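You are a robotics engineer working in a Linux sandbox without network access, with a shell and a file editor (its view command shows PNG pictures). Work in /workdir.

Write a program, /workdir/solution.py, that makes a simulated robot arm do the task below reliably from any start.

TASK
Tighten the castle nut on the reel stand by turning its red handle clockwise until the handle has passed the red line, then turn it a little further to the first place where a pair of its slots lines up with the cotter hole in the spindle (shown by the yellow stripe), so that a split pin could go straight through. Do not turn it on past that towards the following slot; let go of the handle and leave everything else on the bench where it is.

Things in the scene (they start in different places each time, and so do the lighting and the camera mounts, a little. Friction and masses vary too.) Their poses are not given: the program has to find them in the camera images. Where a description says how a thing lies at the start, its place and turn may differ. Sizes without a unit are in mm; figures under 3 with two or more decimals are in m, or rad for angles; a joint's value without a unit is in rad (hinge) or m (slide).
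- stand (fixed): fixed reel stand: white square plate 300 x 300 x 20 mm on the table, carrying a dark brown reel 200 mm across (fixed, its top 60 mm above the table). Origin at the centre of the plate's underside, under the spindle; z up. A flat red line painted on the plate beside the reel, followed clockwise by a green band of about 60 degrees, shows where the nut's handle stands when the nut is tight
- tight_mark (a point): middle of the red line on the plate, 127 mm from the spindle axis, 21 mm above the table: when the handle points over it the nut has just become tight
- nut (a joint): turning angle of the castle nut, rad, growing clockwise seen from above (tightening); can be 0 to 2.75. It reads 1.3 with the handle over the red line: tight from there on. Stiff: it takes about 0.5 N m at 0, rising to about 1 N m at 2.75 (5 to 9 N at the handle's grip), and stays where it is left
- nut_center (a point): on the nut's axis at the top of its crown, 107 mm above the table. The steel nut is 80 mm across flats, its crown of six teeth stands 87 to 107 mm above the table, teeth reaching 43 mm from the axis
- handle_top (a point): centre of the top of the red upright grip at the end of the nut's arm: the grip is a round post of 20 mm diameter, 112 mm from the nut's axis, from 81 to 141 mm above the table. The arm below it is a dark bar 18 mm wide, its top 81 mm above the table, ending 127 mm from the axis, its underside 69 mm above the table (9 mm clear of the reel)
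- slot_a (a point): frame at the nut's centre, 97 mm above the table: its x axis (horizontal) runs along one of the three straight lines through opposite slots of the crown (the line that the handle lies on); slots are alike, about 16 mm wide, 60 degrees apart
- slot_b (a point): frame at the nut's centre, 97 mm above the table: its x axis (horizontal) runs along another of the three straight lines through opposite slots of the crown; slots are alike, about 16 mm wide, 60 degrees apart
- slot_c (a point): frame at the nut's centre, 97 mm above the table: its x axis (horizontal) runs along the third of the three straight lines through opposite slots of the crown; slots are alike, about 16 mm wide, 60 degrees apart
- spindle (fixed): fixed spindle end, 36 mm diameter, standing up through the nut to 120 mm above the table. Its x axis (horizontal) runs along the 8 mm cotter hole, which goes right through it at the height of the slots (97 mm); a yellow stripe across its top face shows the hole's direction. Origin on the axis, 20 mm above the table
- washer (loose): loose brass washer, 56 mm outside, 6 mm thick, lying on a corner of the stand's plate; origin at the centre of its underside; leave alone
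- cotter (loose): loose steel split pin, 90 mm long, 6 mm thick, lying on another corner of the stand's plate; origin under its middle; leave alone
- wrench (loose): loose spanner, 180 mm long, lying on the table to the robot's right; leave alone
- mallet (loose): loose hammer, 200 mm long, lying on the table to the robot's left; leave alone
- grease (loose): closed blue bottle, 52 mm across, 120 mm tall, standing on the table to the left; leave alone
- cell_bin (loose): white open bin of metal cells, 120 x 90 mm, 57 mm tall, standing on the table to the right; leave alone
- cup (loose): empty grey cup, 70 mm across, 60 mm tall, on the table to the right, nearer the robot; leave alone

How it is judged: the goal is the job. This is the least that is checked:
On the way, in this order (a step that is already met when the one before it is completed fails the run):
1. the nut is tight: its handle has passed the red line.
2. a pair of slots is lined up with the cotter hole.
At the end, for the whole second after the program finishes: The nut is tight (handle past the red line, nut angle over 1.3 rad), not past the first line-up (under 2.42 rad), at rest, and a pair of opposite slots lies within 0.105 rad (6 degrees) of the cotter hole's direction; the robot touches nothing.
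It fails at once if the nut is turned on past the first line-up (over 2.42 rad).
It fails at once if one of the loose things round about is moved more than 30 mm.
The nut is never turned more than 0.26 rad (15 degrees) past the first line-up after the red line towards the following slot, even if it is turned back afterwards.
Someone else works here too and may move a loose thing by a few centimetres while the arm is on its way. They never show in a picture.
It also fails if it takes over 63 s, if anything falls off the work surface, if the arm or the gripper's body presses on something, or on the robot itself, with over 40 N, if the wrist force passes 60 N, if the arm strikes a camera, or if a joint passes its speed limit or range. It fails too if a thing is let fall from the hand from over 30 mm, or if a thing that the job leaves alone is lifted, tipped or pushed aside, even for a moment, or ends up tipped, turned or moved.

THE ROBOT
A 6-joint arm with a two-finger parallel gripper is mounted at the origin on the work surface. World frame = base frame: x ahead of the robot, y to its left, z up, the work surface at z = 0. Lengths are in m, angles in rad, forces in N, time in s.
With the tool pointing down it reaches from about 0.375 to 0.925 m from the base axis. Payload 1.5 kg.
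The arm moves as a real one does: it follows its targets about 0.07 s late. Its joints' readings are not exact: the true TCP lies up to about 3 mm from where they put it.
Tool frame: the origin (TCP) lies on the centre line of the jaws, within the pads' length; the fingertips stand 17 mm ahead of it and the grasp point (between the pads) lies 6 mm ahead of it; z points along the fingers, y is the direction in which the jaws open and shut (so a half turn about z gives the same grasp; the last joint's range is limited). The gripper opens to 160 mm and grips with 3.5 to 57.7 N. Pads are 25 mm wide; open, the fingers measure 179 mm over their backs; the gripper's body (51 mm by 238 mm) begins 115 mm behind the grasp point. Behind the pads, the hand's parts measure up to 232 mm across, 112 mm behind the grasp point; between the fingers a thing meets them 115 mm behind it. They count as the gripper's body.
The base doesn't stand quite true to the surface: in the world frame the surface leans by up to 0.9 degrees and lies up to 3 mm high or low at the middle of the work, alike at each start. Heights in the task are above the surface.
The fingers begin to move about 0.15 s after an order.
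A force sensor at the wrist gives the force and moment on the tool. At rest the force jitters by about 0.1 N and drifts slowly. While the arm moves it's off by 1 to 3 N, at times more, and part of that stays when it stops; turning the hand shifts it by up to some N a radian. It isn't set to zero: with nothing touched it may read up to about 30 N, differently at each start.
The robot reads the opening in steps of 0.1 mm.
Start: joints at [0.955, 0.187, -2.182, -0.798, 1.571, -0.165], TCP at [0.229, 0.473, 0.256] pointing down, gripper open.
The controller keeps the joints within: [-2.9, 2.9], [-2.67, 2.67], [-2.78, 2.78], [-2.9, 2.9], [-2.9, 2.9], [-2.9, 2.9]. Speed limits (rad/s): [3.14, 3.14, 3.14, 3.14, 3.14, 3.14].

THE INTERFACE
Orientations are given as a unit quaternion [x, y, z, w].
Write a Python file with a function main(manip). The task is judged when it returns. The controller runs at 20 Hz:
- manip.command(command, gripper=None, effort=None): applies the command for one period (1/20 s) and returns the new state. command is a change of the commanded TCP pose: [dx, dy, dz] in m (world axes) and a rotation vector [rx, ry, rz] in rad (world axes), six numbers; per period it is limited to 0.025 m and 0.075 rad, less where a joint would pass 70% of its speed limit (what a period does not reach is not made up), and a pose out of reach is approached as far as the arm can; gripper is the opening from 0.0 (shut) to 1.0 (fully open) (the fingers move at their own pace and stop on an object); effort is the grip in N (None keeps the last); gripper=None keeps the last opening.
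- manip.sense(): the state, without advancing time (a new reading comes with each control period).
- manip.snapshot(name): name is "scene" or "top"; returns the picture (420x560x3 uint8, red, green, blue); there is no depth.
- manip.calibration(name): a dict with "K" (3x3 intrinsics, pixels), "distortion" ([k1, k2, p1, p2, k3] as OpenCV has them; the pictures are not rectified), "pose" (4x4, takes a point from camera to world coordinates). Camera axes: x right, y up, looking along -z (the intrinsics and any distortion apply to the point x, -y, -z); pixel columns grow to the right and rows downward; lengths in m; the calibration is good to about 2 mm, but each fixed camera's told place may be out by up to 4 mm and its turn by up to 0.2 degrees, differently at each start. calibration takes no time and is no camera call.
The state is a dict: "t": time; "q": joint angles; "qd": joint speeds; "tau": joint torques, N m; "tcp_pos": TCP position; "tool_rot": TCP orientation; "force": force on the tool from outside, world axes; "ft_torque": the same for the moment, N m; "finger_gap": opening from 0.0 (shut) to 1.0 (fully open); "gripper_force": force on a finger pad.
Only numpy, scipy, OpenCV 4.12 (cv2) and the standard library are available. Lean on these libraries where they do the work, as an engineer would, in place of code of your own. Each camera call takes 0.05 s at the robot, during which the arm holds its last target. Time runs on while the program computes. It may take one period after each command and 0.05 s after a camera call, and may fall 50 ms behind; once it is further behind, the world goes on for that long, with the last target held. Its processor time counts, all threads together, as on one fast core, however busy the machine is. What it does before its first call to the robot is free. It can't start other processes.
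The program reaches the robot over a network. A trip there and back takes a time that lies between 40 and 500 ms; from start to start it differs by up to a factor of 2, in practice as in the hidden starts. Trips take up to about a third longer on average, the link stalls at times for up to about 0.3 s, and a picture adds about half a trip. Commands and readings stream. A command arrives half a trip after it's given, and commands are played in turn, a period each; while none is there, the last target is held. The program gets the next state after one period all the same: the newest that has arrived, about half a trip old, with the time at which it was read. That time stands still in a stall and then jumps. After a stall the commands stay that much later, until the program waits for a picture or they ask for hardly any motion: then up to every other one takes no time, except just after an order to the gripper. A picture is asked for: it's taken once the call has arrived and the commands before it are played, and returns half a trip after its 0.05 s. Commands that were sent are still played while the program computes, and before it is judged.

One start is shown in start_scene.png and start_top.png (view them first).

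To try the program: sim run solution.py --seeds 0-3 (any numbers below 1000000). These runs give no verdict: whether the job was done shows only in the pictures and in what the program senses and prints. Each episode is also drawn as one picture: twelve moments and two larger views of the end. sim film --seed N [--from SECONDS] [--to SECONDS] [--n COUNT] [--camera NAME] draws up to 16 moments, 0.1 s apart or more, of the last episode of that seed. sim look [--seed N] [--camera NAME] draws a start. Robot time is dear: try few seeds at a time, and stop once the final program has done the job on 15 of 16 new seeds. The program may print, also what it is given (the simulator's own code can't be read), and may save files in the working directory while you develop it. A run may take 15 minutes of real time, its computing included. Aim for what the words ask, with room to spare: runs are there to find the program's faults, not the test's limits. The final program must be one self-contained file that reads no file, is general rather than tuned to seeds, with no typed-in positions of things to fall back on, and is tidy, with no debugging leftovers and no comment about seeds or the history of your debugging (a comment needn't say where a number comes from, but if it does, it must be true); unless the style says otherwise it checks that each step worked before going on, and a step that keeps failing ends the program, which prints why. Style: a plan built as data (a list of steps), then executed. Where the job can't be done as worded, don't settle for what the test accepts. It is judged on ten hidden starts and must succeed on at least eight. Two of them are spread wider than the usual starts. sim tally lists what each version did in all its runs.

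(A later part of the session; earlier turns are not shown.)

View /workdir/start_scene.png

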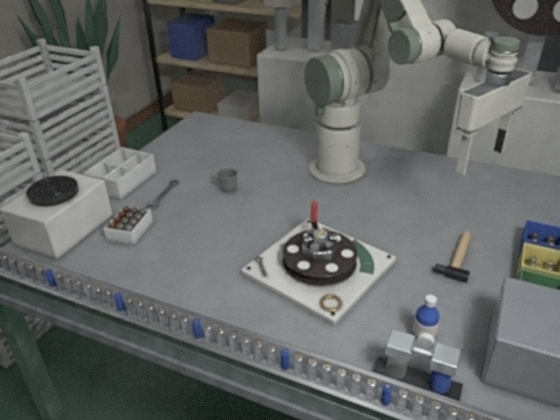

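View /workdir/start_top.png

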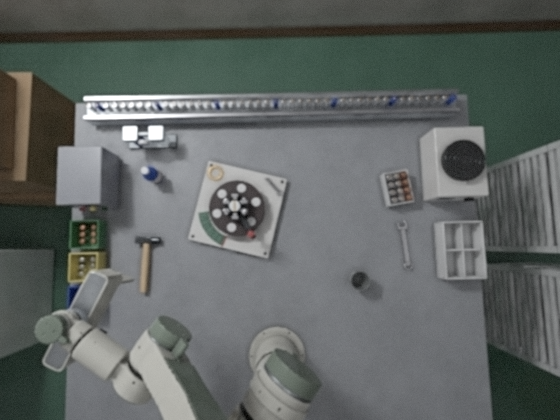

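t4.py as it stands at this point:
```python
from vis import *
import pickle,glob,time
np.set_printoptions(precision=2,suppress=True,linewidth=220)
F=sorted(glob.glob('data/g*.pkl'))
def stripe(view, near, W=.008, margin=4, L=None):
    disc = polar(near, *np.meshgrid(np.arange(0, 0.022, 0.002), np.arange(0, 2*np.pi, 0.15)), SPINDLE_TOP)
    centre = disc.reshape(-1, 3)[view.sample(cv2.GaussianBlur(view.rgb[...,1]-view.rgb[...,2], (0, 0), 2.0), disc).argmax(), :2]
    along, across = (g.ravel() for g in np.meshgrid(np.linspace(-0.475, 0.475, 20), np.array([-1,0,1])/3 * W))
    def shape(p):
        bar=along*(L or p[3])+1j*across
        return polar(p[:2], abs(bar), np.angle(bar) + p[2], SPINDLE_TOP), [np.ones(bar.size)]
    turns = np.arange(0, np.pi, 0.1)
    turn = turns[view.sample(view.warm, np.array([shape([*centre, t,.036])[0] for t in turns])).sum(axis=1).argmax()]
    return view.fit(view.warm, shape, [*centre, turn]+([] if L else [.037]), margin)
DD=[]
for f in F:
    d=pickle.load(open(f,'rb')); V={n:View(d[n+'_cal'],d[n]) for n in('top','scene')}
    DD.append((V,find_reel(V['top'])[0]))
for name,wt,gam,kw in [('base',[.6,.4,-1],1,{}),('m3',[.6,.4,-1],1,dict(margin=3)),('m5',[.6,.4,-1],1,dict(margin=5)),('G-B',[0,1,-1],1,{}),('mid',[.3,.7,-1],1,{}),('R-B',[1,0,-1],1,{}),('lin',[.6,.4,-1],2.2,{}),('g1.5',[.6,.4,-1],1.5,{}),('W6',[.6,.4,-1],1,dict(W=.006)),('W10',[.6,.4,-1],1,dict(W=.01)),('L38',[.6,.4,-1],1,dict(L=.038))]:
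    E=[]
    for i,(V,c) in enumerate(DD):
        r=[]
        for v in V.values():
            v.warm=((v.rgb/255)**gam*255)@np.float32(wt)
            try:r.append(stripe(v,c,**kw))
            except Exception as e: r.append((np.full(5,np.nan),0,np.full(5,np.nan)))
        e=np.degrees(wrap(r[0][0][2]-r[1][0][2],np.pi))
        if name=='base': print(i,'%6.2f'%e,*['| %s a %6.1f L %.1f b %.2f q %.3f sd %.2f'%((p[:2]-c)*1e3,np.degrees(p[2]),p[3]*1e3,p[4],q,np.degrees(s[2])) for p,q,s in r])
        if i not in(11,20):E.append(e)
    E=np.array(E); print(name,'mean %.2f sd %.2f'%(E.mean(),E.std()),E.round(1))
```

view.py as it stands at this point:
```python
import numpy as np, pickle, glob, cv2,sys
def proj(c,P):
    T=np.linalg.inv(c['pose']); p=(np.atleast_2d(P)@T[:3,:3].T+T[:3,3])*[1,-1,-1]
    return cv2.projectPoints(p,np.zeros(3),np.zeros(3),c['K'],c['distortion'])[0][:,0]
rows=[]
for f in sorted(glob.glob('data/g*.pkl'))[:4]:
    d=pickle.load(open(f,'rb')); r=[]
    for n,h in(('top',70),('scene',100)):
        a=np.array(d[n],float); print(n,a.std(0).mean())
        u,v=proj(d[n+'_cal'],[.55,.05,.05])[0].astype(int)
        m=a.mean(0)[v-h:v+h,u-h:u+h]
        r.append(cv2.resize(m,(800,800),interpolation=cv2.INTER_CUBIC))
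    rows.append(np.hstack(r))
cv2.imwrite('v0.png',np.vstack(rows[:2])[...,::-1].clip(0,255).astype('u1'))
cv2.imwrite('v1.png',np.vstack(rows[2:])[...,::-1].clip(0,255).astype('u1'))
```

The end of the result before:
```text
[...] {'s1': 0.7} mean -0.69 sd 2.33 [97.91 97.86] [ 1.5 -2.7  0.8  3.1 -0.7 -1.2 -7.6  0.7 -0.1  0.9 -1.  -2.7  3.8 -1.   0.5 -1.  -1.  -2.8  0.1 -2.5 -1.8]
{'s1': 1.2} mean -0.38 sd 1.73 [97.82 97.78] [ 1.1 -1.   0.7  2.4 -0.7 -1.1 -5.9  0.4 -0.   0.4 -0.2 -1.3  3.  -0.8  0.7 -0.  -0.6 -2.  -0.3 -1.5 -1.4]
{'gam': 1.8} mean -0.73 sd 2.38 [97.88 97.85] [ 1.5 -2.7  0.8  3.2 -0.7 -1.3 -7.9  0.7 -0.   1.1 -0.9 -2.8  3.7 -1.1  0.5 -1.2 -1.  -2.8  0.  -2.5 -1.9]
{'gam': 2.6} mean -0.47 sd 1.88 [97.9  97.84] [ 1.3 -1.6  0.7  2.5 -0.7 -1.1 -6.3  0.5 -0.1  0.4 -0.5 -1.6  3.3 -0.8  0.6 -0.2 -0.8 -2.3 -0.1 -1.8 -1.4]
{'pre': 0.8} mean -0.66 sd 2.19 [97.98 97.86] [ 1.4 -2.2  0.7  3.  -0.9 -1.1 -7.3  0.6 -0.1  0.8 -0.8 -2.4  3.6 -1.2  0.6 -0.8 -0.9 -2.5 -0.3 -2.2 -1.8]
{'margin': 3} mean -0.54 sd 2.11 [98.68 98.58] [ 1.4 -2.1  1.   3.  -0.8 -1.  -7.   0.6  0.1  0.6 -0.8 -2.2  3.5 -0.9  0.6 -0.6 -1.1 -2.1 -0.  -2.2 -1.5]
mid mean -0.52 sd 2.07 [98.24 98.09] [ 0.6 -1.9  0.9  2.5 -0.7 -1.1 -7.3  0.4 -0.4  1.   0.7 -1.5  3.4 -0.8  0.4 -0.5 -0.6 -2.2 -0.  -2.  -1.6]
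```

```bash
cd /workdir; cat > t6.py <<'E'
exec(open('t4.py').read().split('for name,wt')[0])
def srgb(x): x=x/255; return np.where(x<.04045,x/12.92,((x+.055)/1.055)**2.4)*255
G=lambda g:(lambda x:(x/255)**g*255)
w0=[.6,.4,-1]
for name,wt,lin,kw in [('base',w0,G(2.2),{}),('srgb',w0,srgb,{}),('2.6',w0,G(2.6),{}),('3',w0,G(3),{}),('1.9',w0,G(1.9),{}),('mid',[.3,.7,-1],G(2.2),{}),('G',[0,1,-1],G(2.2),{})]+[(str(k),w0,G(2.2),k) for k in (dict(L=.032),dict(L=.034),dict(L=.035),dict(L=.036),dict(W=.005),dict(W=.006),dict(W=.007),dict(W=.01),dict(margin=3),dict(margin=5))]:
    E=[];Q=[];S=[]
    for i,(V,c) in enumerate(DD):
        r=[]
        for v in V.values():
            l=lin(v.rgb).astype('f4');v.warm=l@np.float32(wt); v.grey=l.mean(2)
            try:r.append(stripe(v,c,**kw))
            except Exception as e: r.append((np.full(5,np.nan),0,np.full(5,np.nan)))
        e=np.degrees(wrap(r[0][0][2]-r[1][0][2],np.pi))
        if name=='base': print(i,'%6.2f'%e,*['| %s a %6.1f L %.1f b %.2f q %.3f sd %.2f'%((p[:2]-c)*1e3,np.degrees(p[2]),p[3]*1e3,p[4],q,np.degrees(s[2])) for p,q,s in r])
        if i not in(6,11,20):E.append(e);Q.append([r[0][1],r[1][1]])
    E=np.array(E); print(name,'mean %.2f sd %.2f'%(E.mean(),E.std()),100*np.median(Q,0),E.round(1))
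E
python3 t6.py
```

```text
0   0.44 | [1.56 1.11] a   47.7 L 33.5 b 1.93 q 0.971 sd 0.47 | [10.86 -2.21] a   47.3 L 33.7 b 1.73 q 0.985 sd 0.24
1   0.44 | [1.39 1.27] a  154.2 L 33.6 b 1.78 q 0.975 sd 0.41 | [-0.75  8.9 ] a  153.7 L 35.8 b 1.70 q 0.946 sd 0.73
2   0.02 | [2.29 2.52] a   12.6 L 33.6 b 1.93 q 0.976 sd 0.44 | [4.22 5.07] a   12.6 L 34.5 b 1.77 q 0.972 sd 0.52
3   1.79 | [1.88 0.76] a  177.1 L 33.2 b 2.08 q 0.971 sd 0.51 | [-11.14  -2.13] a   -4.7 L 34.9 b 1.98 q 0.981 sd 0.40
4  -1.19 | [-1.29 -0.09] a  166.1 L 33.6 b 1.91 q 0.976 sd 0.42 | [-1.93 -3.74] a  167.3 L 34.9 b 1.66 q 0.983 sd 0.41
5  -0.48 | [4.66 0.98] a   13.5 L 36.3 b 1.69 q 0.948 sd 0.58 | [0.8  3.25] a   13.9 L 34.4 b 1.55 q 0.975 sd 0.34
6 -19.81 | [-0.69  1.26] a  157.2 L 33.0 b 2.31 q 0.955 sd 0.72 | [-15.77   1.22] a   -3.0 L 83.6 b 2.48 q 0.743 sd 0.80
7  -2.90 | [0.54 1.59] a    3.8 L 33.4 b 1.93 q 0.978 sd 0.43 | [5.08 1.98] a    6.7 L 34.5 b 1.64 q 0.938 sd 0.88
8   0.26 | [ 3.77 -0.31] a   56.1 L 33.2 b 2.07 q 0.975 sd 0.52 | [0.55 3.67] a   55.9 L 34.4 b 1.79 q 0.984 sd 0.31
9  -2.02 | [-0.79  0.96] a   35.7 L 31.3 b 2.22 q 0.969 sd 0.65 | [4.76 3.77] a   37.7 L 31.2 b 2.27 q 0.989 sd 0.48
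10  -1.31 | [2.64 1.22] a    8.8 L 32.6 b 2.00 q 0.953 sd 0.60 | [6.21 6.58] a   10.1 L 34.0 b 1.76 q 0.957 sd 0.53
11 -42.37 | [0.26 0.23] a  152.1 L 34.2 b 2.02 q 0.983 sd 0.44 | [-28.86  -6.47] a   14.4 L 77.9 b 4.50 q 0.623 sd 1.88
12   0.99 | [1.08 0.33] a  163.5 L 35.5 b 1.82 q 0.964 sd 0.54 | [-4.73  0.19] a  162.5 L 35.0 b 1.72 q 0.984 sd 0.41
13   0.21 | [ 3.34 -0.32] a  161.5 L 34.9 b 1.99 q 0.964 sd 0.51 | [7.07 0.19] a  161.3 L 34.2 b 1.76 q 0.981 sd 0.45
14   2.74 | [ 3.08 -0.44] a   54.7 L 34.6 b 1.88 q 0.976 sd 0.44 | [ 6.56 -0.83] a   52.0 L 35.1 b 1.59 q 0.949 sd 0.58
15  -0.82 | [3.4  0.99] a  162.0 L 34.0 b 2.11 q 0.977 sd 0.49 | [5.83 3.22] a  162.8 L 34.9 b 1.75 q 0.981 sd 0.43
16   0.92 | [ 0.39 -2.81] a   24.6 L 34.7 b 1.87 q 0.981 sd 0.41 | [8.65 8.41] a   23.7 L 35.1 b 1.81 q 0.990 sd 0.31
17   0.96 | [-0.24  0.45] a   15.4 L 33.1 b 1.84 q 0.976 sd 0.36 | [ 9.14 -4.05] a   14.4 L 35.0 b 1.68 q 0.962 sd 0.63
18  -0.30 | [2.77 1.22] a  172.1 L 35.7 b 1.70 q 0.944 sd 0.61 | [-4.65 -1.68] a  172.4 L 35.2 b 1.71 q 0.983 sd 0.37
19   0.61 | [ 2.17 -0.69] a  174.6 L 32.9 b 1.92 q 0.974 sd 0.45 | [6.99 4.16] a   -6.0 L 32.7 b 1.91 q 0.930 sd 1.04
20   4.08 | [ 1.3  -2.42] a   40.9 L 31.4 b 2.23 q 0.974 sd 0.62 | [-0.8  -2.11] a   36.8 L 47.4 b 1.81 q 0.764 sd 1.08
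21  -0.67 | [2.36 3.03] a  156.3 L 32.9 b 2.36 q 0.974 sd 0.66 | [-3.83 -1.39] a  157.0 L 35.3 b 1.65 q 0.978 sd 0.42
22  -1.42 | [ 4.68 -0.13] a  161.3 L 33.0 b 2.07 q 0.956 sd 0.67 | [-0.    6.33] a  162.7 L 35.3 b 1.68 q 0.980 sd 0.38
23   0.12 | [ 3.59 -0.82] a   43.9 L 34.0 b 1.88 q 0.976 sd 0.45 | [0.68 4.66] a   43.8 L 34.0 b 1.72 q 0.970 sd 0.43
base mean -0.08 sd 1.26 [97.41 97.96] [ 0.4  0.4  0.   1.8 -1.2 -0.5 -2.9  0.3 -2.  -1.3  1.   0.2  2.7 -0.8  0.9  1.  -0.3  0.6 -0.7 -1.4  0.1]
srgb mean -0.08 sd 1.27 [97.44 97.93] [ 0.4  0.5 -0.   1.7 -1.2 -0.5 -2.7  0.2 -2.2 -1.4  0.9  0.2  2.7 -0.9  1.   1.  -0.3  0.7 -0.7 -1.5  0.2]
2.6 mean 0.01 sd 1.37 [96.61 97.46] [ 0.3  1.2 -0.2  1.3 -1.  -0.4 -1.7  0.1 -3.2 -1.9  1.   0.7  2.4 -1.   1.2  1.5 -0.   1.6 -0.6 -1.7  0.8]
3 mean 0.06 sd 1.68 [95.62 96.8 ] [ 0.3  1.8 -0.3  0.9 -0.9 -0.4 -0.7 -0.1 -4.6 -2.4  0.9  1.1  2.  -1.3  1.4  1.8  0.2  2.6 -0.4 -2.1  1.4]
1.9 mean -0.18 sd 1.37 [97.82 98.2 ] [ 0.6 -0.3  0.2  2.2 -1.2 -0.6 -4.   0.4 -1.3 -0.8  0.9 -0.4  3.1 -0.7  0.7  0.5 -0.5 -0.3 -0.6 -1.4 -0.5]
mid mean -0.05 sd 1.36 [97.36 98.13] [-0.   0.7  0.   1.4 -1.1 -0.5 -3.3  0.1 -2.5 -1.2  1.8  0.8  2.7 -0.7  0.7  1.3 -0.   0.8 -0.5 -1.5  0.1]
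G mean -0.01 sd 1.62 [96.74 97.87] [-0.7  1.1  0.1  0.8 -1.1 -0.5 -3.8 -0.  -3.3 -1.1  3.   1.5  2.7 -0.5  0.4  1.7  0.4  1.  -0.3 -1.6  0.2]
{'L': 0.032} mean 0.72 sd 1.31 [97.07 97.39] [-0.   2.8  1.   3.6  0.2 -0.5 -1.6 -0.7 -1.4 -0.1  2.5  1.2  1.5  0.8  1.2  1.9  0.9  1.3  1.  -0.1 -0.3]
{'L': 0.034} mean 0.22 sd 1.15 [97.33 97.84] [ 0.7  1.5  0.2  2.3 -0.7 -0.5 -2.6  0.1 -0.2 -1.4  1.5  0.3  2.3 -0.3  1.   1.3  0.1 -0.  -0.  -0.8  0.2]
{'L': 0.035} mean 0.00 sd 1.26 [97.08 97.95] [ 0.9  0.9 -0.2  1.7 -1.2 -0.5 -3.2  0.5  0.3 -1.9  1.  -0.1  2.7 -0.9  0.9  1.  -0.3 -0.5 -0.5 -1.2  0.4]
{'L': 0.036} mean -0.20 sd 1.42 [96.53 97.87] [ 1.3  0.4 -0.5  1.1 -1.6 -0.5 -3.6  0.8  0.8 -2.3  0.5 -0.5  3.  -1.4  0.8  0.8 -0.6 -0.9 -0.9 -1.5  0.5]
{'W': 0.005} mean 0.22 sd 1.30 [97.29 97.95] [ 0.   0.8  0.7  2.4 -0.6 -0.4 -2.1 -0.4 -2.9 -0.5  1.6  0.9  2.1 -0.2  1.1  1.7  0.3  1.6 -0.2 -0.9 -0.4]
{'W': 0.006} mean 0.13 sd 1.25 [97.34 97.95] [ 0.1  0.7  0.5  2.3 -0.8 -0.4 -2.3 -0.2 -2.6 -0.7  1.4  0.7  2.3 -0.4  1.   1.4  0.1  1.2 -0.3 -1.  -0.3]
{'W': 0.007} mean 0.03 sd 1.23 [97.35 97.96] [ 0.2  0.5  0.2  2.  -1.  -0.5 -2.6 -0.  -2.3 -1.   1.2  0.5  2.5 -0.6  1.   1.2 -0.1  0.9 -0.5 -1.2 -0.1]
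{'W': 0.01} mean -0.40 sd 1.48 [97.45 97.94] [ 1.   0.1 -0.5  1.  -1.8 -0.5 -3.7  0.9 -1.9 -2.1  0.4 -0.5  3.4 -1.5  0.8  0.4 -0.8 -0.2 -1.2 -2.   0.5]
{'margin': 3} mean 0.04 sd 1.25 [97.47 98.01] [ 0.6  0.6  0.1  2.3 -0.9 -0.5 -2.9  0.3 -1.5 -1.2  1.   0.2  2.7 -0.7  0.9  1.  -0.5  1.1 -0.4 -1.3 -0.1]
{'margin': 5} mean -0.17 sd 1.33 [97.03 97.65] [ 0.3  0.4 -0.2  1.5 -1.3 -0.5 -2.9  0.2 -3.  -1.4  0.9  0.2  2.8 -0.9  0.9  1.  -0.2  0.4 -0.7 -1.4  0.2]
```

```bash
cd /workdir; cat > t7.py <<'E'
exec(open('t4.py').read().split('for name,wt')[0])
D=np.degrees
R=[]
for i,(V,c) in enumerate(DD):
    H=[];S=[]
    for v in V.values():
        l=((v.rgb/255)**2.2).astype('f4');v.warm=l@np.float32([.6,.4,-1]); v.grey=l.mean(2); v.red=l[...,0]-l[...,1]
        p,q,_=stripe(v,c,W=.007,L=.034); S.append(p)
        u=v.sample(v.rgb.min(2),polar(p[:2],*np.meshgrid(np.arange(0,.016,.002),np.arange(0,6.28,.3)),.12)); 
        H.append([np.r_[D(r[0][0]),r[1]] for ch in('warm','red') for sh in(1,0) for r in [find_handle(v,p[:2],ch=ch,shade=sh)]])
        S.append((q,np.percentile(u,75)))
    H=np.array(H); top=V['top']
    tu=np.radians(np.arange(0,360,.5)); P=polar(c,.127+np.linspace(-.008,.008,5),tu[:,None],.021)
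    gr=top.sample(top.red,P).mean(1); wa=top.sample(top.warm,P).mean(1)
    from scipy.ndimage import uniform_filter1d as uf
    b=uf(gr,120,mode='wrap'); k=b.argmin(); j=k+60+np.arange(-12,13); m=j[wa[j%720].argmax()]
    print(i,'dH',wrap(H[0,:,0]-H[1,:,0],360),'q',H[:,2,1],'band %.3f rest %.3f'%(b[k],np.median(gr)),'line-band %.1f pk %.3f'%((m-k)/2,wa[m%720]-np.median(wa[j%720])),'mark %.0f start %.2f lineup %.2f'%(m/2%360,1.3-np.radians(wrap(H[0,2,0]-m/2,360)),1.3+(np.radians(m/2)-S[0][2])%PITCH),np.array([S[1],S[3]]).ravel())
    if i not in(6,11,20):R.append(wrap(H[0,:,0]-H[1,:,0],360))
print(np.mean(R,0),np.std(R,0))
E
python3 t7.py
```

```text
0 dH [0.27 0.43 0.22 0.33] q [0.99 0.93] band -0.054 rest -0.006 line-band 36.0 pk 0.015 mark 203 start 0.36 lineup 1.92 [  0.98 172.14   0.98 146.02]
1 dH [0.91 0.49 0.89 0.31] q [0.98 0.97] band -0.044 rest 0.000 line-band 36.0 pk 0.023 mark 144 start 0.19 lineup 2.17 [  0.97 134.94   0.95 150.92]
2 dH [0.41 0.74 0.43 0.69] q [0.99 0.97] band -0.062 rest -0.007 line-band 36.0 pk 0.023 mark 178 start 0.46 lineup 2.08 [  0.98 158.35   0.97 122.71]
3 dH [1.02 1.05 0.92 0.97] q [0.98 0.97] band -0.061 rest -0.002 line-band 36.0 pk 0.026 mark 140 start 0.36 lineup 1.69 [  0.97 172.26   0.98 140.47]
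4 dH [1.52 1.24 1.56 1.22] q [0.99 0.95] band -0.069 rest -0.013 line-band 36.0 pk 0.016 mark 158 start 0.08 lineup 2.20 [  0.97 153.07   0.98 147.59]
5 dH [0.37 0.02 0.58 0.16] q [0.99 0.97] band -0.053 rest -0.012 line-band 36.0 pk 0.024 mark 152 start 0.48 lineup 1.62 [  0.95 204.36   0.98 129.69]
6 dH [-0.87 -1.19 -0.91 -1.18] q [0.99 0.89] band -0.069 rest -0.002 line-band 36.0 pk 0.036 mark 144 start 0.56 lineup 2.13 [  0.95 187.34   0.51 224.37]
7 dH [ 0.32  0.02  0.22 -0.07] q [0.99 0.92] band -0.045 rest 0.008 line-band 35.5 pk 0.019 mark 164 start 0.45 lineup 2.01 [  0.98 162.44   0.94 147.16]
8 dH [1.25 2.52 1.1  2.58] q [0.98 0.93] band -0.069 rest 0.004 line-band 36.0 pk 0.033 mark 192 start 0.07 lineup 1.57 [  0.97 153.72   0.99 140.31]
9 dH [0.4  0.39 0.73 0.46] q [0.99 0.94] band -0.044 rest -0.011 line-band 36.0 pk 0.034 mark 192 start 0.10 lineup 1.93 [  0.96 151.7    0.98 171.96]
10 dH [-0.09 -0.04 -0.26 -0.15] q [0.99 0.95] band -0.031 rest -0.000 line-band 36.0 pk 0.010 mark 147 start 0.28 lineup 1.62 [  0.95 152.89   0.96 133.03]
11 dH [-3.48 -5.41 -3.43 -5.35] q [0.98 0.63] band -0.058 rest -0.001 line-band 36.0 pk 0.029 mark 141 start 0.63 lineup 2.15 [  0.98 161.24   0.6  201.35]
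12 dH [-1.35 -0.64 -1.16 -0.41] q [0.98 0.94] band -0.058 rest -0.002 line-band 35.5 pk 0.013 mark 156 start 0.60 lineup 2.23 [  0.96 171.57   0.99 130.15]
13 dH [-1.66 -2.   -1.8  -2.08] q [0.98 0.93] band -0.026 rest 0.001 line-band 35.5 pk 0.020 mark 150 start 0.59 lineup 2.16 [  0.96 179.11   0.98 122.99]
14 dH [ 0.46 -0.86  0.51 -0.84] q [0.98 0.94] band -0.026 rest -0.018 line-band 36.0 pk 0.018 mark 198 start 0.32 lineup 1.70 [  0.97 161.12   0.95 138.27]
15 dH [ 0.43 -0.55  0.39 -0.5 ] q [0.99 0.94] band -0.051 rest -0.004 line-band 36.0 pk 0.020 mark 140 start 0.30 lineup 1.97 [  0.98 195.75   0.98 136.92]
16 dH [1.12 1.21 1.11 1.29] q [0.99 0.9 ] band -0.054 rest -0.008 line-band 35.5 pk 0.013 mark 164 start 0.10 lineup 1.63 [  0.98 163.85   0.99 158.97]
17 dH [0.92 1.74 0.8  1.65] q [0.99 0.94] band -0.050 rest -0.004 line-band 36.0 pk 0.018 mark 164 start 0.46 lineup 1.79 [  0.97 152.09   0.96 145.13]
18 dH [-0.37 -0.01 -0.37 -0.06] q [0.98 0.9 ] band -0.028 rest 0.009 line-band 34.5 pk 0.009 mark 142 start 0.24 lineup 1.82 [  0.95 159.92   0.98 140.08]
19 dH [-0.44 -0.2  -0.38 -0.18] q [0.99 0.95] band -0.054 rest -0.009 line-band 35.5 pk 0.013 mark 144 start 0.33 lineup 1.80 [  0.97 126.73   0.93 147.3 ]
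20 dH [ 0.18 -0.11  0.36 -0.01] q [0.98 0.83] band -0.045 rest -0.003 line-band 36.0 pk 0.024 mark 175 start 0.46 lineup 1.54 [  0.97 153.17   0.72 249.03]
21 dH [-155.63  108.94 -156.53  151.75] q [0.52 0.97] band -0.056 rest -0.006 line-band 36.0 pk 0.016 mark 144 start 3.31 lineup 2.12 [  0.97 185.53   0.98 120.3 ]
22 dH [-0.71 -1.26 -0.34 -1.  ] q [0.99 0.95] band -0.053 rest 0.007 line-band 36.0 pk 0.017 mark 145 start 0.45 lineup 2.06 [  0.96 187.24   0.98 136.6 ]
23 dH [0.15 0.76 0.32 0.84] q [0.99 0.98] band -0.067 rest -0.021 line-band 36.0 pk 0.026 mark 182 start 0.08 lineup 1.62 [  0.98 192.12   0.97 132.23]
[-7.18  5.43 -7.19  7.47] [33.21 23.17 33.4  32.28]
```

```bash
cd /workdir; cat > t8.py <<'E'
exec(open('t4.py').read().split('for name,wt')[0])
from scipy.ndimage import uniform_filter1d as uf
T=[]
for i,(V,c) in enumerate(DD):
    top=V['top']
    tu=np.radians(np.arange(0,360,.5)); P=polar(c,.127+np.linspace(-.008,.008,5),tu[:,None],.021)
    gr=top.sample(top.red,P).mean(1);k=uf(gr,120,mode='wrap').argmin()
    j=(k+np.arange(-240,260))%720
    P=polar(c,np.linspace(.16,.08,60)[:,None],tu[j][None],.021)
    T.append(top.sample(top.rgb,P))
    if i in(0,1,18,21):
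        print(gr[(k+np.arange(50,84))%720].round(0));print(gr[(k-np.arange(50,84))%720].round(0))
cv2.imwrite('v0.png',np.vstack([np.hstack(T[i:i+3]) for i in range(0,24,3)])[...,::-1].clip(0,255).astype('u1'))
V,c=DD[21];r=[]
for v in V.values():
    u,w=v.project(np.r_[c,.06]).round().astype(int); r.append(cv2.resize(v.rgb[w-70:w+70,u-70:u+70],None,fx=5,fy=5,interpolation=cv2.INTER_CUBIC))
cv2.imwrite('v1.png',np.hstack(r)[...,::-1].clip(0,255).astype('u1'))
E
python3 t8.py
```

View /workdir/v0.png

View /workdir/v1.png

```text
[-20. -19. -18. -17. -16. -15. -14. -12. -11.  -9.  -7.  -6.  -4.  -2.  -1.   0.   1.   2.   3.   3.   3.   3.   3.   3.   2.   2.   2.   1.   1.   0.   0.   0.  -0.  -0.]
[-19. -19. -18. -17. -17. -16. -14. -13. -12. -11. -10.  -9.  -8.  -7.  -6.  -5.  -4.  -4.  -3.  -3.  -2.  -2.  -2.  -2.  -1.  -1.  -1.  -1.  -1.  -1.  -1.  -1.  -1.  -1.]
[-18. -18. -17. -16. -15. -13. -12. -10.  -8.  -6.  -4.  -2.   0.   2.   4.   5.   7.   8.   8.   8.   8.   8.   8.   7.   6.   6.   5.   4.   3.   3.   2.   2.   1.   1.]
[-16. -15. -14. -13. -12. -10.  -9.  -8.  -7.  -6.  -5.  -5.  -4.  -3.  -3.  -2.  -2.  -1.  -1.  -1.  -1.  -1.  -0.  -0.  -0.  -0.  -0.  -0.  -0.  -0.  -0.  -0.  -0.  -0.]
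[-15. -14. -13. -13. -12. -11.  -9.  -8.  -7.  -5.  -3.  -2.  -0.   1.   3.   4.   5.   5.   6.   6.   6.   6.   6.   5.   5.   5.   4.   4.   3.   3.   3.   3.   2.   2.]
[-11. -11. -10.  -9.  -9.  -8.  -7.  -6.  -5.  -5.  -4.  -3.  -2.  -2.  -1.  -1.  -0.   0.   0.   1.   1.   1.   1.   1.   1.   1.   1.   1.   1.   1.   1.   1.   1.   1.]
[-17. -17. -16. -15. -14. -12. -11.  -9.  -8.  -6.  -4.  -3.  -1.   0.   2.   3.   3.   4.   4.   4.   4.   4.   3.   3.   3.   2.   2.   1.   1.   0.   0.  -0.  -0.  -1.]
[-15. -14. -14. -13. -12. -11. -10.  -9.  -8.  -7.  -6.  -6.  -5.  -4.  -4.  -3.  -3.  -2.  -2.  -2.  -2.  -2.  -1.  -1.  -1.  -1.  -1.  -1.  -1.  -1.  -1.  -1.  -1.  -1.]
```

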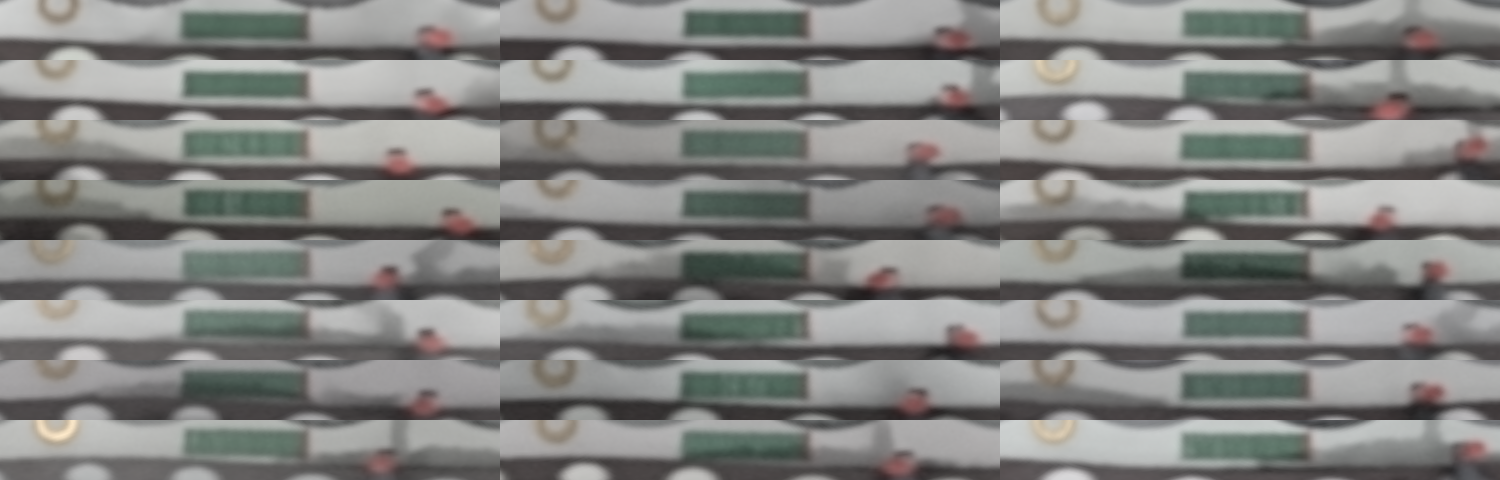

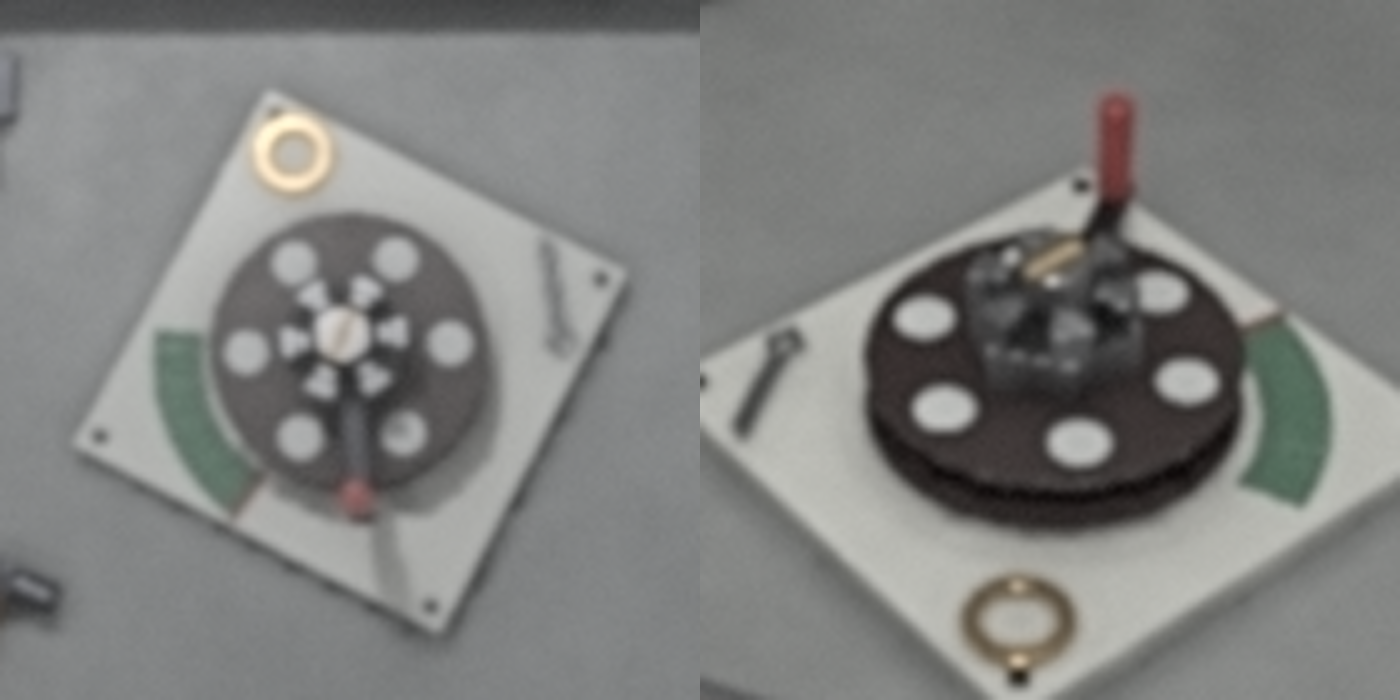

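```bash
cd /workdir; cat > solution.py <<'E'
"""Tighten the castle nut to the first slot line-up past the red line.

The cameras give the spindle's place and three bearings about it: the red line,
the cotter hole and the handle. The arm swings the handle to just short of the
line-up, steps out of view so that the rest can be measured, and then turns the
rest. Bearings grow anticlockwise seen from above, so tightening lowers them.
Units are m, rad, N and s.
"""
from collections import Counter, namedtuple

import cv2
import numpy as np
from scipy.ndimage import uniform_filter1d
from scipy.optimize import least_squares
from scipy.spatial.transform import Rotation

# The stand; heights are above the table.
REEL_RADIUS, REEL_TOP = 0.100, 0.060
DOT_CIRCLE, DOT_RADIUS = 0.072, 0.016  # the six white dots on the reel
NUT_RADIUS = 0.046
SLOT_PITCH = np.pi / 3
SPINDLE_TOP, STRIPE_LENGTH, STRIPE_WIDTH = 0.120, 0.034, 0.007
HANDLE_RADIUS = 0.112
POST_RADIUS, POST_BOTTOM, POST_TOP = 0.010, 0.081, 0.141
MARK_RADIUS, MARK_HEIGHT, BAND_ANGLE = 0.127, 0.021, np.pi / 3

# Seeing.
PICTURES_PER_LOOK = 3
GAMMA = 2.2
MIN_REEL_MATCH = 0.45
MIN_FIT = 0.85  # share of the colour contrast that a fitted shape must explain
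MAX_DISAGREEMENT = np.radians(7)

# Moving.
PERIOD = 0.05
TIME_LIMIT, TIME_PER_STROKE = 63.0, 17.0
FULL_OPENING, OPENING, GRIP_EFFORT = 0.160, 0.070, 14.0
GRIP_HEIGHT, CLEAR_HEIGHT = 0.115, 0.195
TRAVEL_SPEED, LIFT_SPEED, WRIST_SPEED, TURN_SPEED = 0.40, 0.11, 1.1, 0.55  # peaks
BUMP_FORCE, JAM_FORCE = 15.0, 42.0

# The job.
STOP_SHORT = np.radians(7)  # covers the error between the cameras and the arm
ON_TARGET = np.radians(1.5)  # any further off is worth another stroke
LINED_UP = np.radians(4)
TRIES = 3


class StepFailed(Exception):
    """A step's check did not hold; the message says why."""


def require(condition, why):
    if not condition:
        raise StepFailed(why)


def wrap(angle, period=2 * np.pi):
    return (angle + period / 2) % period - period / 2


def polar(centre, radius, bearing, height):
    """World points given in cylinder coordinates about an upright axis."""
    x, y = centre[0] + radius * np.cos(bearing), centre[1] + radius * np.sin(bearing)
    return np.stack(np.broadcast_arrays(x, y, height), axis=-1)


def bearing_of(vector):
    return np.arctan2(vector[1], vector[0])


# ---------------------------------------------------------------- perception

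Sighting = namedtuple("Sighting", "axis hole handle weight")


class View:
    """The mean of one camera's pictures, with its calibration."""

    def __init__(self, calibration, pictures):
        self.K, self.distortion = calibration["K"], calibration["distortion"]
        self.eye = calibration["pose"][:3, 3]
        self.axes = calibration["pose"][:3, :3] * [1, -1, -1]
        rgb = np.mean(pictures, axis=0, dtype=np.float32) / 255
        light = rgb ** GAMMA
        # Channels for searching; neither colour answers to the other.
        self.grey = rgb.mean(axis=2)
        self.red = rgb @ np.float32([1, -2, 1])
        self.yellow = rgb[..., :2].min(axis=2) - rgb[..., 2]
        # Channels for fitting, in linear light; the green band is neutral in warmth.
        self.brightness = cv2.GaussianBlur(light.mean(axis=2), (0, 0), 1.0)
        self.warmth = light @ np.float32([0.6, 0.4, -1])

    def project(self, points):
        local = (points.reshape(-1, 3) - self.eye) @ self.axes
        pixels = cv2.projectPoints(local, np.zeros(3), np.zeros(3), self.K, self.distortion)[0]
        return pixels.reshape(*points.shape[:-1], 2)

    def sample(self, channel, grid):
        """A channel's values at a two-dimensional grid of world points."""
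        return cv2.remap(channel, self.project(grid).astype(np.float32), None, cv2.INTER_LINEAR)

    def fit(self, shape, layers, guess, what):
        """Fit a blurred, warm-coloured shape to the picture, finer than a pixel.

        shape(parameters) gives points covering the surface; each layer weights
        them and gets a colour strength of its own. Returns the parameters and
        the share of the contrast that they explain.
        """
        outline = self.project(shape(guess))
        low = np.floor(outline.min(axis=0)).astype(int) - 4
        high = np.ceil(outline.max(axis=0)).astype(int) + 5
        require(np.all(low >= 0) and np.all(high <= self.grey.shape[::-1]),
                f"the {what} is outside the picture")
        cols, rows = np.arange(low[0], high[0]), np.arange(low[1], high[1])
        window = np.ix_(rows, cols)
        seen = self.warmth[window].ravel()
        backdrop = [np.ones(seen.size), self.brightness[window].ravel()]

        def unexplained(images):
            basis = np.column_stack(images)
            return seen - basis @ np.linalg.lstsq(basis, seen, rcond=None)[0]

        def residual(parameters):
            u, v = self.project(shape(parameters[:-1])).T
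            blur = parameters[-1]
            across = np.exp(-0.5 * ((cols[:, None] - u) / blur) ** 2)
            down = np.exp(-0.5 * ((rows[:, None] - v) / blur) ** 2)
            return unexplained(backdrop + [((down * w) @ across.T).ravel() for w in layers])

        result = least_squares(residual, [*guess, 1.8], x_scale="jac", max_nfev=25)
        quality = 1 - result.fun.var() / max(unexplained(backdrop).var(), 1e-12)
        require(quality > MIN_FIT, f"the {what} is not clear (fit {quality:.2f})")
        return result.x[:-1], quality


def find_reel(top):
    """Rough place of the spindle: match the dotted reel in a plan view of the bench."""
    cell, half = 0.004, 28
    x, y = np.meshgrid(np.arange(0.1, 1.1, cell), np.arange(-0.7, 0.7, cell))
    bench = top.sample(top.grey, np.dstack([x, y, np.full_like(x, REEL_TOP)]))
    dx, dy = np.meshgrid(*[np.arange(-half, half + 1) * cell] * 2)
    radius, bearing = np.hypot(dx, dy), np.arctan2(dy, dx)
    matches = []
    for turn in np.linspace(0, np.pi / 3, 8, endpoint=False):
        dots = abs(radius * np.exp(1j * wrap(bearing - turn, np.pi / 3)) - DOT_CIRCLE) < DOT_RADIUS
        pattern = np.where(radius < NUT_RADIUS, 0.3, dots | (radius > REEL_RADIUS))
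        matches.append(cv2.matchTemplate(bench, pattern.astype(np.float32), cv2.TM_CCOEFF_NORMED))
    _, match, _, (col, row) = cv2.minMaxLoc(np.max(matches, axis=0))
    require(match > MIN_REEL_MATCH, f"no reel in the top picture (best match {match:.2f})")
    return np.array([x[row + half, col + half], y[row + half, col + half]])


def find_red_line(top, centre):
    """Bearing of the red line: where the green band's anticlockwise end turns red."""
    bearings, step = np.linspace(0, 2 * np.pi, 720, endpoint=False, retstep=True)
    radii = MARK_RADIUS + np.linspace(-0.008, 0.008, 5)
    ring = top.sample(top.red, polar(centre, radii, bearings[:, None], MARK_HEIGHT)).mean(axis=1)
    ring -= np.median(ring)
    band = uniform_filter1d(ring, round(BAND_ANGLE / step), mode="wrap")
    middle = band.argmin()
    require(band[middle] < -0.04, "no green band beside the reel")
    to_line = step * np.argmax(np.roll(ring, -middle) > 0.15 * band[middle])
    require(abs(to_line - BAND_ANGLE / 2) < 0.15, "no red line at the end of the green band")
    return bearings[middle] + to_line


def find_stripe(view, near):
    """The spindle's axis, the cotter hole's bearing and the quality of the fit."""
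    along, across = np.meshgrid(np.linspace(-0.475, 0.475, 20), np.linspace(-1 / 3, 1 / 3, 3))
    bar = (along * STRIPE_LENGTH + 1j * across * STRIPE_WIDTH).ravel()

    def shape(pose):
        return polar(pose[:2], abs(bar), np.angle(bar) + pose[2], SPINDLE_TOP)

    disc = polar(near, np.arange(0, 0.022, 0.002), np.arange(0, 2 * np.pi, 0.15)[:, None], SPINDLE_TOP)
    glow = view.sample(cv2.GaussianBlur(view.yellow, (0, 0), 2.0), disc)
    centre = disc.reshape(-1, 3)[glow.argmax(), :2]
    poses = [[*centre, turn] for turn in np.arange(0, np.pi, 0.1)]
    scores = view.sample(view.yellow, np.array([shape(pose) for pose in poses])).sum(axis=1)
    pose, quality = view.fit(shape, [np.ones(bar.size)], poses[scores.argmax()], "yellow stripe")
    return pose[:2], pose[2], quality


def find_handle(view, axis):
    """Bearing of the red post, modelled as a cap and the wall that faces the camera."""
    bearings = np.arange(0, 2 * np.pi, 0.02)
    ring = polar(axis, HANDLE_RADIUS, bearings[:, None], np.linspace(POST_BOTTOM + 0.01, POST_TOP, 8))
    rough = bearings[view.sample(view.red, ring).sum(axis=1).argmax()]
    facing = bearing_of(view.eye - polar(axis, HANDLE_RADIUS, rough, POST_TOP))

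    spiral = np.arange(60) + 0.5
    cap = polar((0, 0), POST_RADIUS * np.sqrt(spiral / spiral.size), 2.4 * spiral, POST_TOP)
    side, height = np.meshgrid(np.linspace(-0.9, 0.9, 10), np.linspace(POST_BOTTOM, POST_TOP, 24))
    wall = polar((0, 0), POST_RADIUS, facing + np.arcsin(side.ravel()), height.ravel())
    post = np.vstack([cap, wall])
    on_cap = np.arange(len(post)) < len(cap)
    shading = np.r_[np.zeros(len(cap)), side.ravel()]

    def shape(pose):
        return post + polar(axis, HANDLE_RADIUS, pose[0], 0)

    return view.fit(shape, [on_cap, ~on_cap, shading], [rough], "red handle")[0][0]


def sight_nut(views, near):
    """A sighting from each camera that can read the nut; glare may blind one."""
    sightings, troubles = {}, []
    for name, view in views.items():
        try:
            axis, hole, quality = find_stripe(view, near)
            sightings[name] = Sighting(axis, hole, find_handle(view, axis), 1 / max(1 - quality, 0.02))
        except StepFailed as why:
            troubles.append(f"{name} camera: {why}")
    require(sightings, "; ".join(troubles))
    return sightings


def mean_bearing(bearings, weights, period, what):
    """Weighted mean of readings that must agree."""
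    offsets = wrap(np.subtract(bearings, bearings[0]), period)
    mean = np.average(offsets, weights=weights)
    require(abs(offsets - mean).max() < MAX_DISAGREEMENT, f"the readings of the {what} disagree")
    return bearings[0] + mean


# -------------------------------------------------------------------- motion

class Arm:
    """Smooth moves with the tool pointing down. A pose is [x, y, z, yaw], yaw unwrapped."""

    def __init__(self, manip):
        self.manip = manip
        self.state = manip.sense()
        yaw = bearing_of(Rotation.from_quat(self.state["tool_rot"]).apply([1, 0, 0]))
        self.home = np.r_[self.state["tcp_pos"], yaw]
        self.home_wrist = self.state["q"][5]
        self.pose = self.home.copy()

    @property
    def gap(self):
        return self.state["finger_gap"] * FULL_OPENING

    def wrist_angle(self, pose):
        """Roughly where the last joint would stand at a pose."""
        return self.home_wrist + bearing_of(pose) - bearing_of(self.home) - (pose[3] - self.home[3])

    def send(self, change=(0, 0, 0, 0), **gripper):
        self.state = self.manip.command([*change[:3], 0, 0, change[3]], **gripper)

    def wait_until_steady(self, read, band, arrived, why):
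        """Hold until arrived() is true and read() has stayed within a band for a while."""
        since, value = self.state["t"], read()
        for _ in range(round(3.0 / PERIOD)):
            self.send()
            if not arrived() or np.linalg.norm(read() - value) > band:
                since, value = self.state["t"], read()
            elif self.state["t"] - since > 0.12:
                return
        raise StepFailed(why)

    def settle(self):
        self.wait_until_steady(lambda: self.state["tcp_pos"], 0.0003,
                               lambda: np.linalg.norm(self.state["tcp_pos"] - self.pose[:3]) < 0.012,
                               "the arm did not come to rest at its target")

    def follow(self, path, duration_at_peak_speed, watch=None):
        """Play path(0..1) with eased ends, calling watch() after every period."""
        periods = int(np.ceil(max(duration_at_peak_speed * np.pi / 2, 0.8) / PERIOD))
        for share in (1 - np.cos(np.linspace(0, np.pi, periods + 1)[1:])) / 2:
            pose = path(share)
            self.send(pose - self.pose)
            self.pose = pose
            if watch:
                watch()

    def force_guard(self, limit, why):
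        """A watch that fails once the wrist force has changed by more than a limit."""
        rest = self.state["force"]
        return lambda: require(np.linalg.norm(self.state["force"] - rest) < limit, why)

    def travel(self, goal):
        """Swing about the base, which keeps the way within reach."""
        start, end = (np.r_[np.hypot(*p[:2]), bearing_of(p), p[2:]] for p in (self.pose, goal))
        change = end - start
        length = np.linalg.norm(change[:3] * [1, max(start[0], end[0]), 1])

        def path(share):
            radius, bearing, height, yaw = start + share * change
            return np.r_[polar((0, 0), radius, bearing, height), yaw]

        self.follow(path, max(length / TRAVEL_SPEED, abs(change[3]) / WRIST_SPEED))
        self.settle()

    def move_straight(self, goal, watch=None):
        start, change = self.pose, goal - self.pose
        self.follow(lambda share: start + share * change, np.linalg.norm(change[:3]) / LIFT_SPEED, watch)

    def adopt_reading(self):
        """Take the measured position as the current one, so that the next move removes any sag."""
        self.pose = np.r_[self.state["tcp_pos"], self.pose[3]]

    def order_jaws(self, gap):
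        self.send(gripper=gap / FULL_OPENING, effort=GRIP_EFFORT)


# --------------------------------------------------------------------- steps

class Job:
    """The steps of the job and what they have learnt. Every step checks its own result."""

    def __init__(self, manip):
        self.manip = manip
        self.arm = Arm(manip)
        self.reel = self.axis = None
        self.red_line = self.handle = self.line_up = None  # bearings as the cameras see them
        self.sightings = []
        self.skew = 0.0  # the arm's bearing of the handle less the cameras'
        self.left_at = None  # the arm's bearing of the handle where it last let go
        self.yaw_offset = 0.0  # tool yaw less bearing during a stroke

    @property
    def remaining(self):
        """Clockwise turn from the handle to the line-up."""
        return self.handle - self.line_up

    def wants_stroke(self):
        return abs(self.remaining) > ON_TARGET and self.arm.state["t"] < TIME_LIMIT - TIME_PER_STROKE

    def grip_pose(self, bearing, height):
        """The jaws close along the handle's way, so that a pad's face pushes the post."""
        return np.r_[polar(self.axis, HANDLE_RADIUS, bearing, height), bearing + self.yaw_offset]

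    def holds_post(self):
        return abs(self.arm.gap - 2 * POST_RADIUS) < 0.005

    def take_views(self):
        views = {name: View(self.manip.calibration(name),
                            [self.manip.snapshot(name) for _ in range(PICTURES_PER_LOOK)])
                 for name in ("top", "scene")}
        self.arm.state = self.manip.sense()
        return views

    def read_nut(self, views):
        """Update the handle and the line-up; all looks so far count towards the latter."""
        latest = sight_nut(views, self.reel)
        now = list(latest.values())
        every = self.sightings + now
        handle = mean_bearing([s.handle for s in now], None, 2 * np.pi, "handle")
        hole = mean_bearing([s.hole for s in every], [s.weight for s in every], np.pi, "stripe")
        self.sightings = every
        self.handle = self.red_line + wrap(handle - self.red_line)
        # The handle lies along a pair of slots, and the pairs repeat at every pitch.
        self.line_up = self.red_line - (self.red_line - hole) % SLOT_PITCH
        print(f"handle {np.degrees(self.red_line - self.handle):+.1f} deg past the red line, "
              f"{np.degrees(self.remaining):+.1f} deg to the line-up (cameras: {', '.join(latest)})")
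        return latest

    def survey(self):
        views = self.take_views()
        self.reel = find_reel(views["top"])
        self.red_line = find_red_line(views["top"], self.reel)
        latest = self.read_nut(views)
        # The slanting scene camera only adds its reading across its line of sight.
        self.axis = latest["top"].axis if "top" in latest else self.reel
        if "scene" in latest:
            sideways = polar((0, 0), 1, bearing_of(views["scene"].eye[:2] - self.axis) + np.pi / 2, 0)[:2]
            self.axis = self.axis + 0.5 * sideways * (sideways @ (latest["scene"].axis - self.axis))

    def reach(self):
        start = self.handle + self.skew
        midway = start - self.remaining / 2
        self.yaw_offset = 0.0
        self.yaw_offset = np.pi * np.round(self.arm.wrist_angle(self.grip_pose(midway, 0)) / np.pi)
        self.arm.order_jaws(OPENING)
        self.arm.travel(self.grip_pose(start, CLEAR_HEIGHT))
        require(abs(self.arm.gap - OPENING) < 0.01, "the jaws did not reach their opening")

    def lower(self):
        self.arm.adopt_reading()
        self.arm.move_straight(self.grip_pose(self.handle + self.skew, GRIP_HEIGHT),
                               self.arm.force_guard(BUMP_FORCE, "the fingers bumped into something"))
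        self.arm.settle()

    def grip(self):
        self.arm.order_jaws(0)
        self.arm.wait_until_steady(lambda: self.arm.gap, 0.0005, self.holds_post,
                                   "the jaws did not close on the handle")

    def turn(self, stop_short):
        start = self.handle + self.skew
        sweep = self.remaining - min(stop_short, max(self.remaining, 0))
        guard = self.arm.force_guard(JAM_FORCE, "the handle resists too much")

        def watch():
            guard()
            require(self.holds_post(), "the handle slipped from the jaws")

        self.arm.follow(lambda share: self.grip_pose(start - share * sweep, GRIP_HEIGHT),
                        abs(sweep) / TURN_SPEED, watch)
        self.arm.settle()
        watch()

    def let_go(self):
        held = self.holds_post()
        self.arm.order_jaws(OPENING)
        self.arm.wait_until_steady(lambda: self.arm.gap, 0.005, lambda: self.arm.gap > OPENING - 0.02,
                                   "the jaws did not open")
        self.left_at = bearing_of(self.arm.state["tcp_pos"][:2] - self.axis) if held else None

    def withdraw(self):
        x, y, height, yaw = self.arm.pose
        self.arm.move_straight(np.array([x, y, max(height, CLEAR_HEIGHT), yaw]))
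        self.arm.travel(self.arm.home)

    def measure(self):
        self.read_nut(self.take_views())
        if self.left_at is not None:
            skew, self.left_at = wrap(self.left_at - self.handle), None
            require(abs(skew) < 2 * STOP_SHORT, "the handle is not where the arm left it")
            self.skew = skew

    def confirm(self):
        require(self.handle < self.red_line, "the handle has not passed the red line")
        require(abs(self.remaining) < LINED_UP,
                f"the slots are {np.degrees(self.remaining):+.1f} deg from the cotter hole")


# ---------------------------------------------------------------------- plan

# A step is skipped when `needed` says so. When it fails, the `recovery` steps
# run and the plan goes back by `rewind` steps.
Step = namedtuple("Step", "name action args needed recovery rewind", defaults=((), None, (), 0))

STAND_BACK = (Step("let go", Job.let_go), Step("withdraw", Job.withdraw), Step("measure", Job.measure))


def stroke(label, stop_short):
    """Steps that turn the handle towards the line-up and then measure the outcome."""
    work = (Step("reach", Job.reach), Step("lower", Job.lower), Step("grip", Job.grip),
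            Step("turn", Job.turn, (stop_short,)))
    steps = [step._replace(recovery=STAND_BACK, rewind=n) for n, step in enumerate(work)] + list(STAND_BACK)
    return [step._replace(name=f"{label}: {step.name}") for step in steps]


def build_plan():
    return [
        Step("survey the stand", Job.survey),
        *stroke("tighten", STOP_SHORT),
        *stroke("line up", 0.0),
        *stroke("touch up", 0.0),
        Step("confirm", Job.confirm),
    ]
E
python3 - <<'E'
s=open('/workdir/solution.py').read()
s=s[:s.index('# A step is skipped')]+'''# A step that fails is tried again after its recovery steps. `skip_unless` lets
# the first step of a stroke pass over the `span` steps that make up the stroke.
'''
s=s[:s.index('# A step that fails is tried')]+'''# A step runs its actions in order, provided that it is needed. If one of them
# fails, the recovery actions run and the step starts over.
Step = namedtuple("Step", "name actions needed recovery", defaults=(None, ()))


def build_plan(job):
    stand_back = [job.let_go, job.withdraw, job.measure]

    def stroke(name, stop_short):
        actions = [job.reach, job.lower, job.grip, partial(job.turn, stop_short), *stand_back]
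        return Step(name, actions, job.wants_stroke, stand_back)

    return [
        Step("survey the stand", [job.survey]),
        stroke("tighten to just short of the line-up", STOP_SHORT),
        stroke("turn on to the line-up", 0.0),
        stroke("touch up", 0.0),
        Step("confirm the line-up", [job.confirm], recovery=[job.measure]),
    ]


def execute(step):
    """Run a step with retries; raises its last failure if it keeps failing."""
    for attempt in range(1, TRIES + 1):
        if step.needed and not step.needed():
            return
        print(step.name)
        try:
            for action in step.actions:
                action()
            return
        except StepFailed as why:
            print(f"try {attempt} failed: {why}")
            for action in step.recovery:
                action()
            if attempt == TRIES:
                raise


def main(manip):
    for step in build_plan(Job(manip)):
        try:
            execute(step)
        except StepFailed as why:
            print(f"Stopped at '{step.name}': {why}")
            return
    print("Done: the nut is tight and a pair of slots lines up with the cotter hole.")
'''
s=s.replace("from collections import Counter, namedtuple\n","from collections import namedtuple\nfrom functools import partial\n")
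open('/workdir/solution.py','w').write(s)
E
cat > t9.py <<'E'
from solution import *
import pickle,glob,time
D=np.degrees
for f in sorted(glob.glob('data/g*.pkl')):
    d=pickle.load(open(f,'rb')); t=time.process_time(); V={n:View(d[n+'_cal'],d[n][:3]) for n in('top','scene')}
    c=find_reel(V['top']); m=find_red_line(V['top'],c); S=sight_nut(V,c); s=list(S.values())
    print(f[5:9],'%.2fs'%(time.process_time()-t),list(S),'start %.2f lineup %.2f'%(1.3-wrap(s[0].handle-m),1.3+(m-s[0].hole)%SLOT_PITCH),'dhole %.1f dhandle %.1f'%(D(wrap(s[0].hole-s[-1].hole,np.pi)),D(wrap(s[0].handle-s[-1].handle))))
E
python3 t9.py
cat > wrap.txt <<'E'

import pickle, os
_main=main
class Rec:
    def __init__(s,m): s.m=m; s.log=[]; s.pics=[]
    def sense(s): return s.m.sense()
    def calibration(s,n): return s.m.calibration(n)
    def snapshot(s,n): p=s.m.snapshot(n); s.pics.append((n,p)); return p
    def command(s,c,**k): st=s.m.command(c,**k); s.log.append((np.array(c),k,st)); return st
def main(manip):
    r=Rec(manip)
    try: _main(r)
    finally:
        f='data/r%03d_%d.pkl'%(len(os.listdir('data')),int(r.pics[0][1].sum())); print(f)
        pickle.dump(dict(log=r.log,pics=r.pics,cal={n:manip.calibration(n) for n in('top','scene')}),open(f,'wb'))
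E
cat solution.py wrap.txt > dev.py
```

```text
g000 0.15s ['top', 'scene'] start 0.32 lineup 1.88 dhole 0.6 dhandle 0.3
g001 0.13s ['top', 'scene'] start 0.12 lineup 2.11 dhole 1.6 dhandle 1.0
g002 0.11s ['top', 'scene'] start 0.40 lineup 2.03 dhole 0.6 dhandle 0.4
g003 0.11s ['top', 'scene'] start 0.30 lineup 1.63 dhole 2.5 dhandle 1.0
g004 0.11s ['top', 'scene'] start 0.04 lineup 2.17 dhole -0.5 dhandle 1.5
g005 0.12s ['top', 'scene'] start 0.42 lineup 1.56 dhole -0.5 dhandle 0.4
g005 0.12s ['top'] start 0.49 lineup 2.06 dhole 0.0 dhandle 0.0
g007 0.11s ['top', 'scene'] start 0.39 lineup 1.95 dhole -2.5 dhandle 0.3
g008 0.11s ['top', 'scene'] start 0.02 lineup 1.53 dhole -0.1 dhandle 1.3
g009 0.11s ['top'] start 0.03 lineup 1.86 dhole 0.0 dhandle 0.0
g010 0.11s ['top', 'scene'] start 0.24 lineup 1.57 dhole -1.2 dhandle -0.1
g011 0.12s ['top'] start 0.57 lineup 2.09 dhole 0.0 dhandle 0.0
g012 0.13s ['top', 'scene'] start 0.55 lineup 2.18 dhole 1.6 dhandle -1.4
g013 0.14s ['top', 'scene'] start 0.52 lineup 2.09 dhole 0.4 dhandle -1.7
g014 0.13s ['top', 'scene'] start 0.26 lineup 1.64 dhole 2.1 dhandle 0.6
g015 0.12s ['top', 'scene'] start 0.24 lineup 1.91 dhole -0.1 dhandle 0.4
g016 0.12s ['top', 'scene'] start 0.06 lineup 1.59 dhole 1.1 dhandle 1.1
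g017 0.13s ['top', 'scene'] start 0.41 lineup 1.74 dhole 1.5 dhandle 0.9
g018 0.15s ['top', 'scene'] start 0.19 lineup 1.78 dhole 0.3 dhandle -0.4
g019 0.12s ['top', 'scene'] start 0.31 lineup 1.78 dhole 0.2 dhandle -0.4
g020 0.12s ['top'] start 0.40 lineup 1.48 dhole 0.0 dhandle 0.0
g021 0.11s ['top', 'scene'] start 0.53 lineup 2.06 dhole 0.1 dhandle -0.5
g022 0.11s ['top', 'scene'] start 0.41 lineup 2.02 dhole -0.6 dhandle -0.7
g023 0.11s ['top', 'scene'] start 0.04 lineup 1.58 dhole 0.0 dhandle 0.3
```

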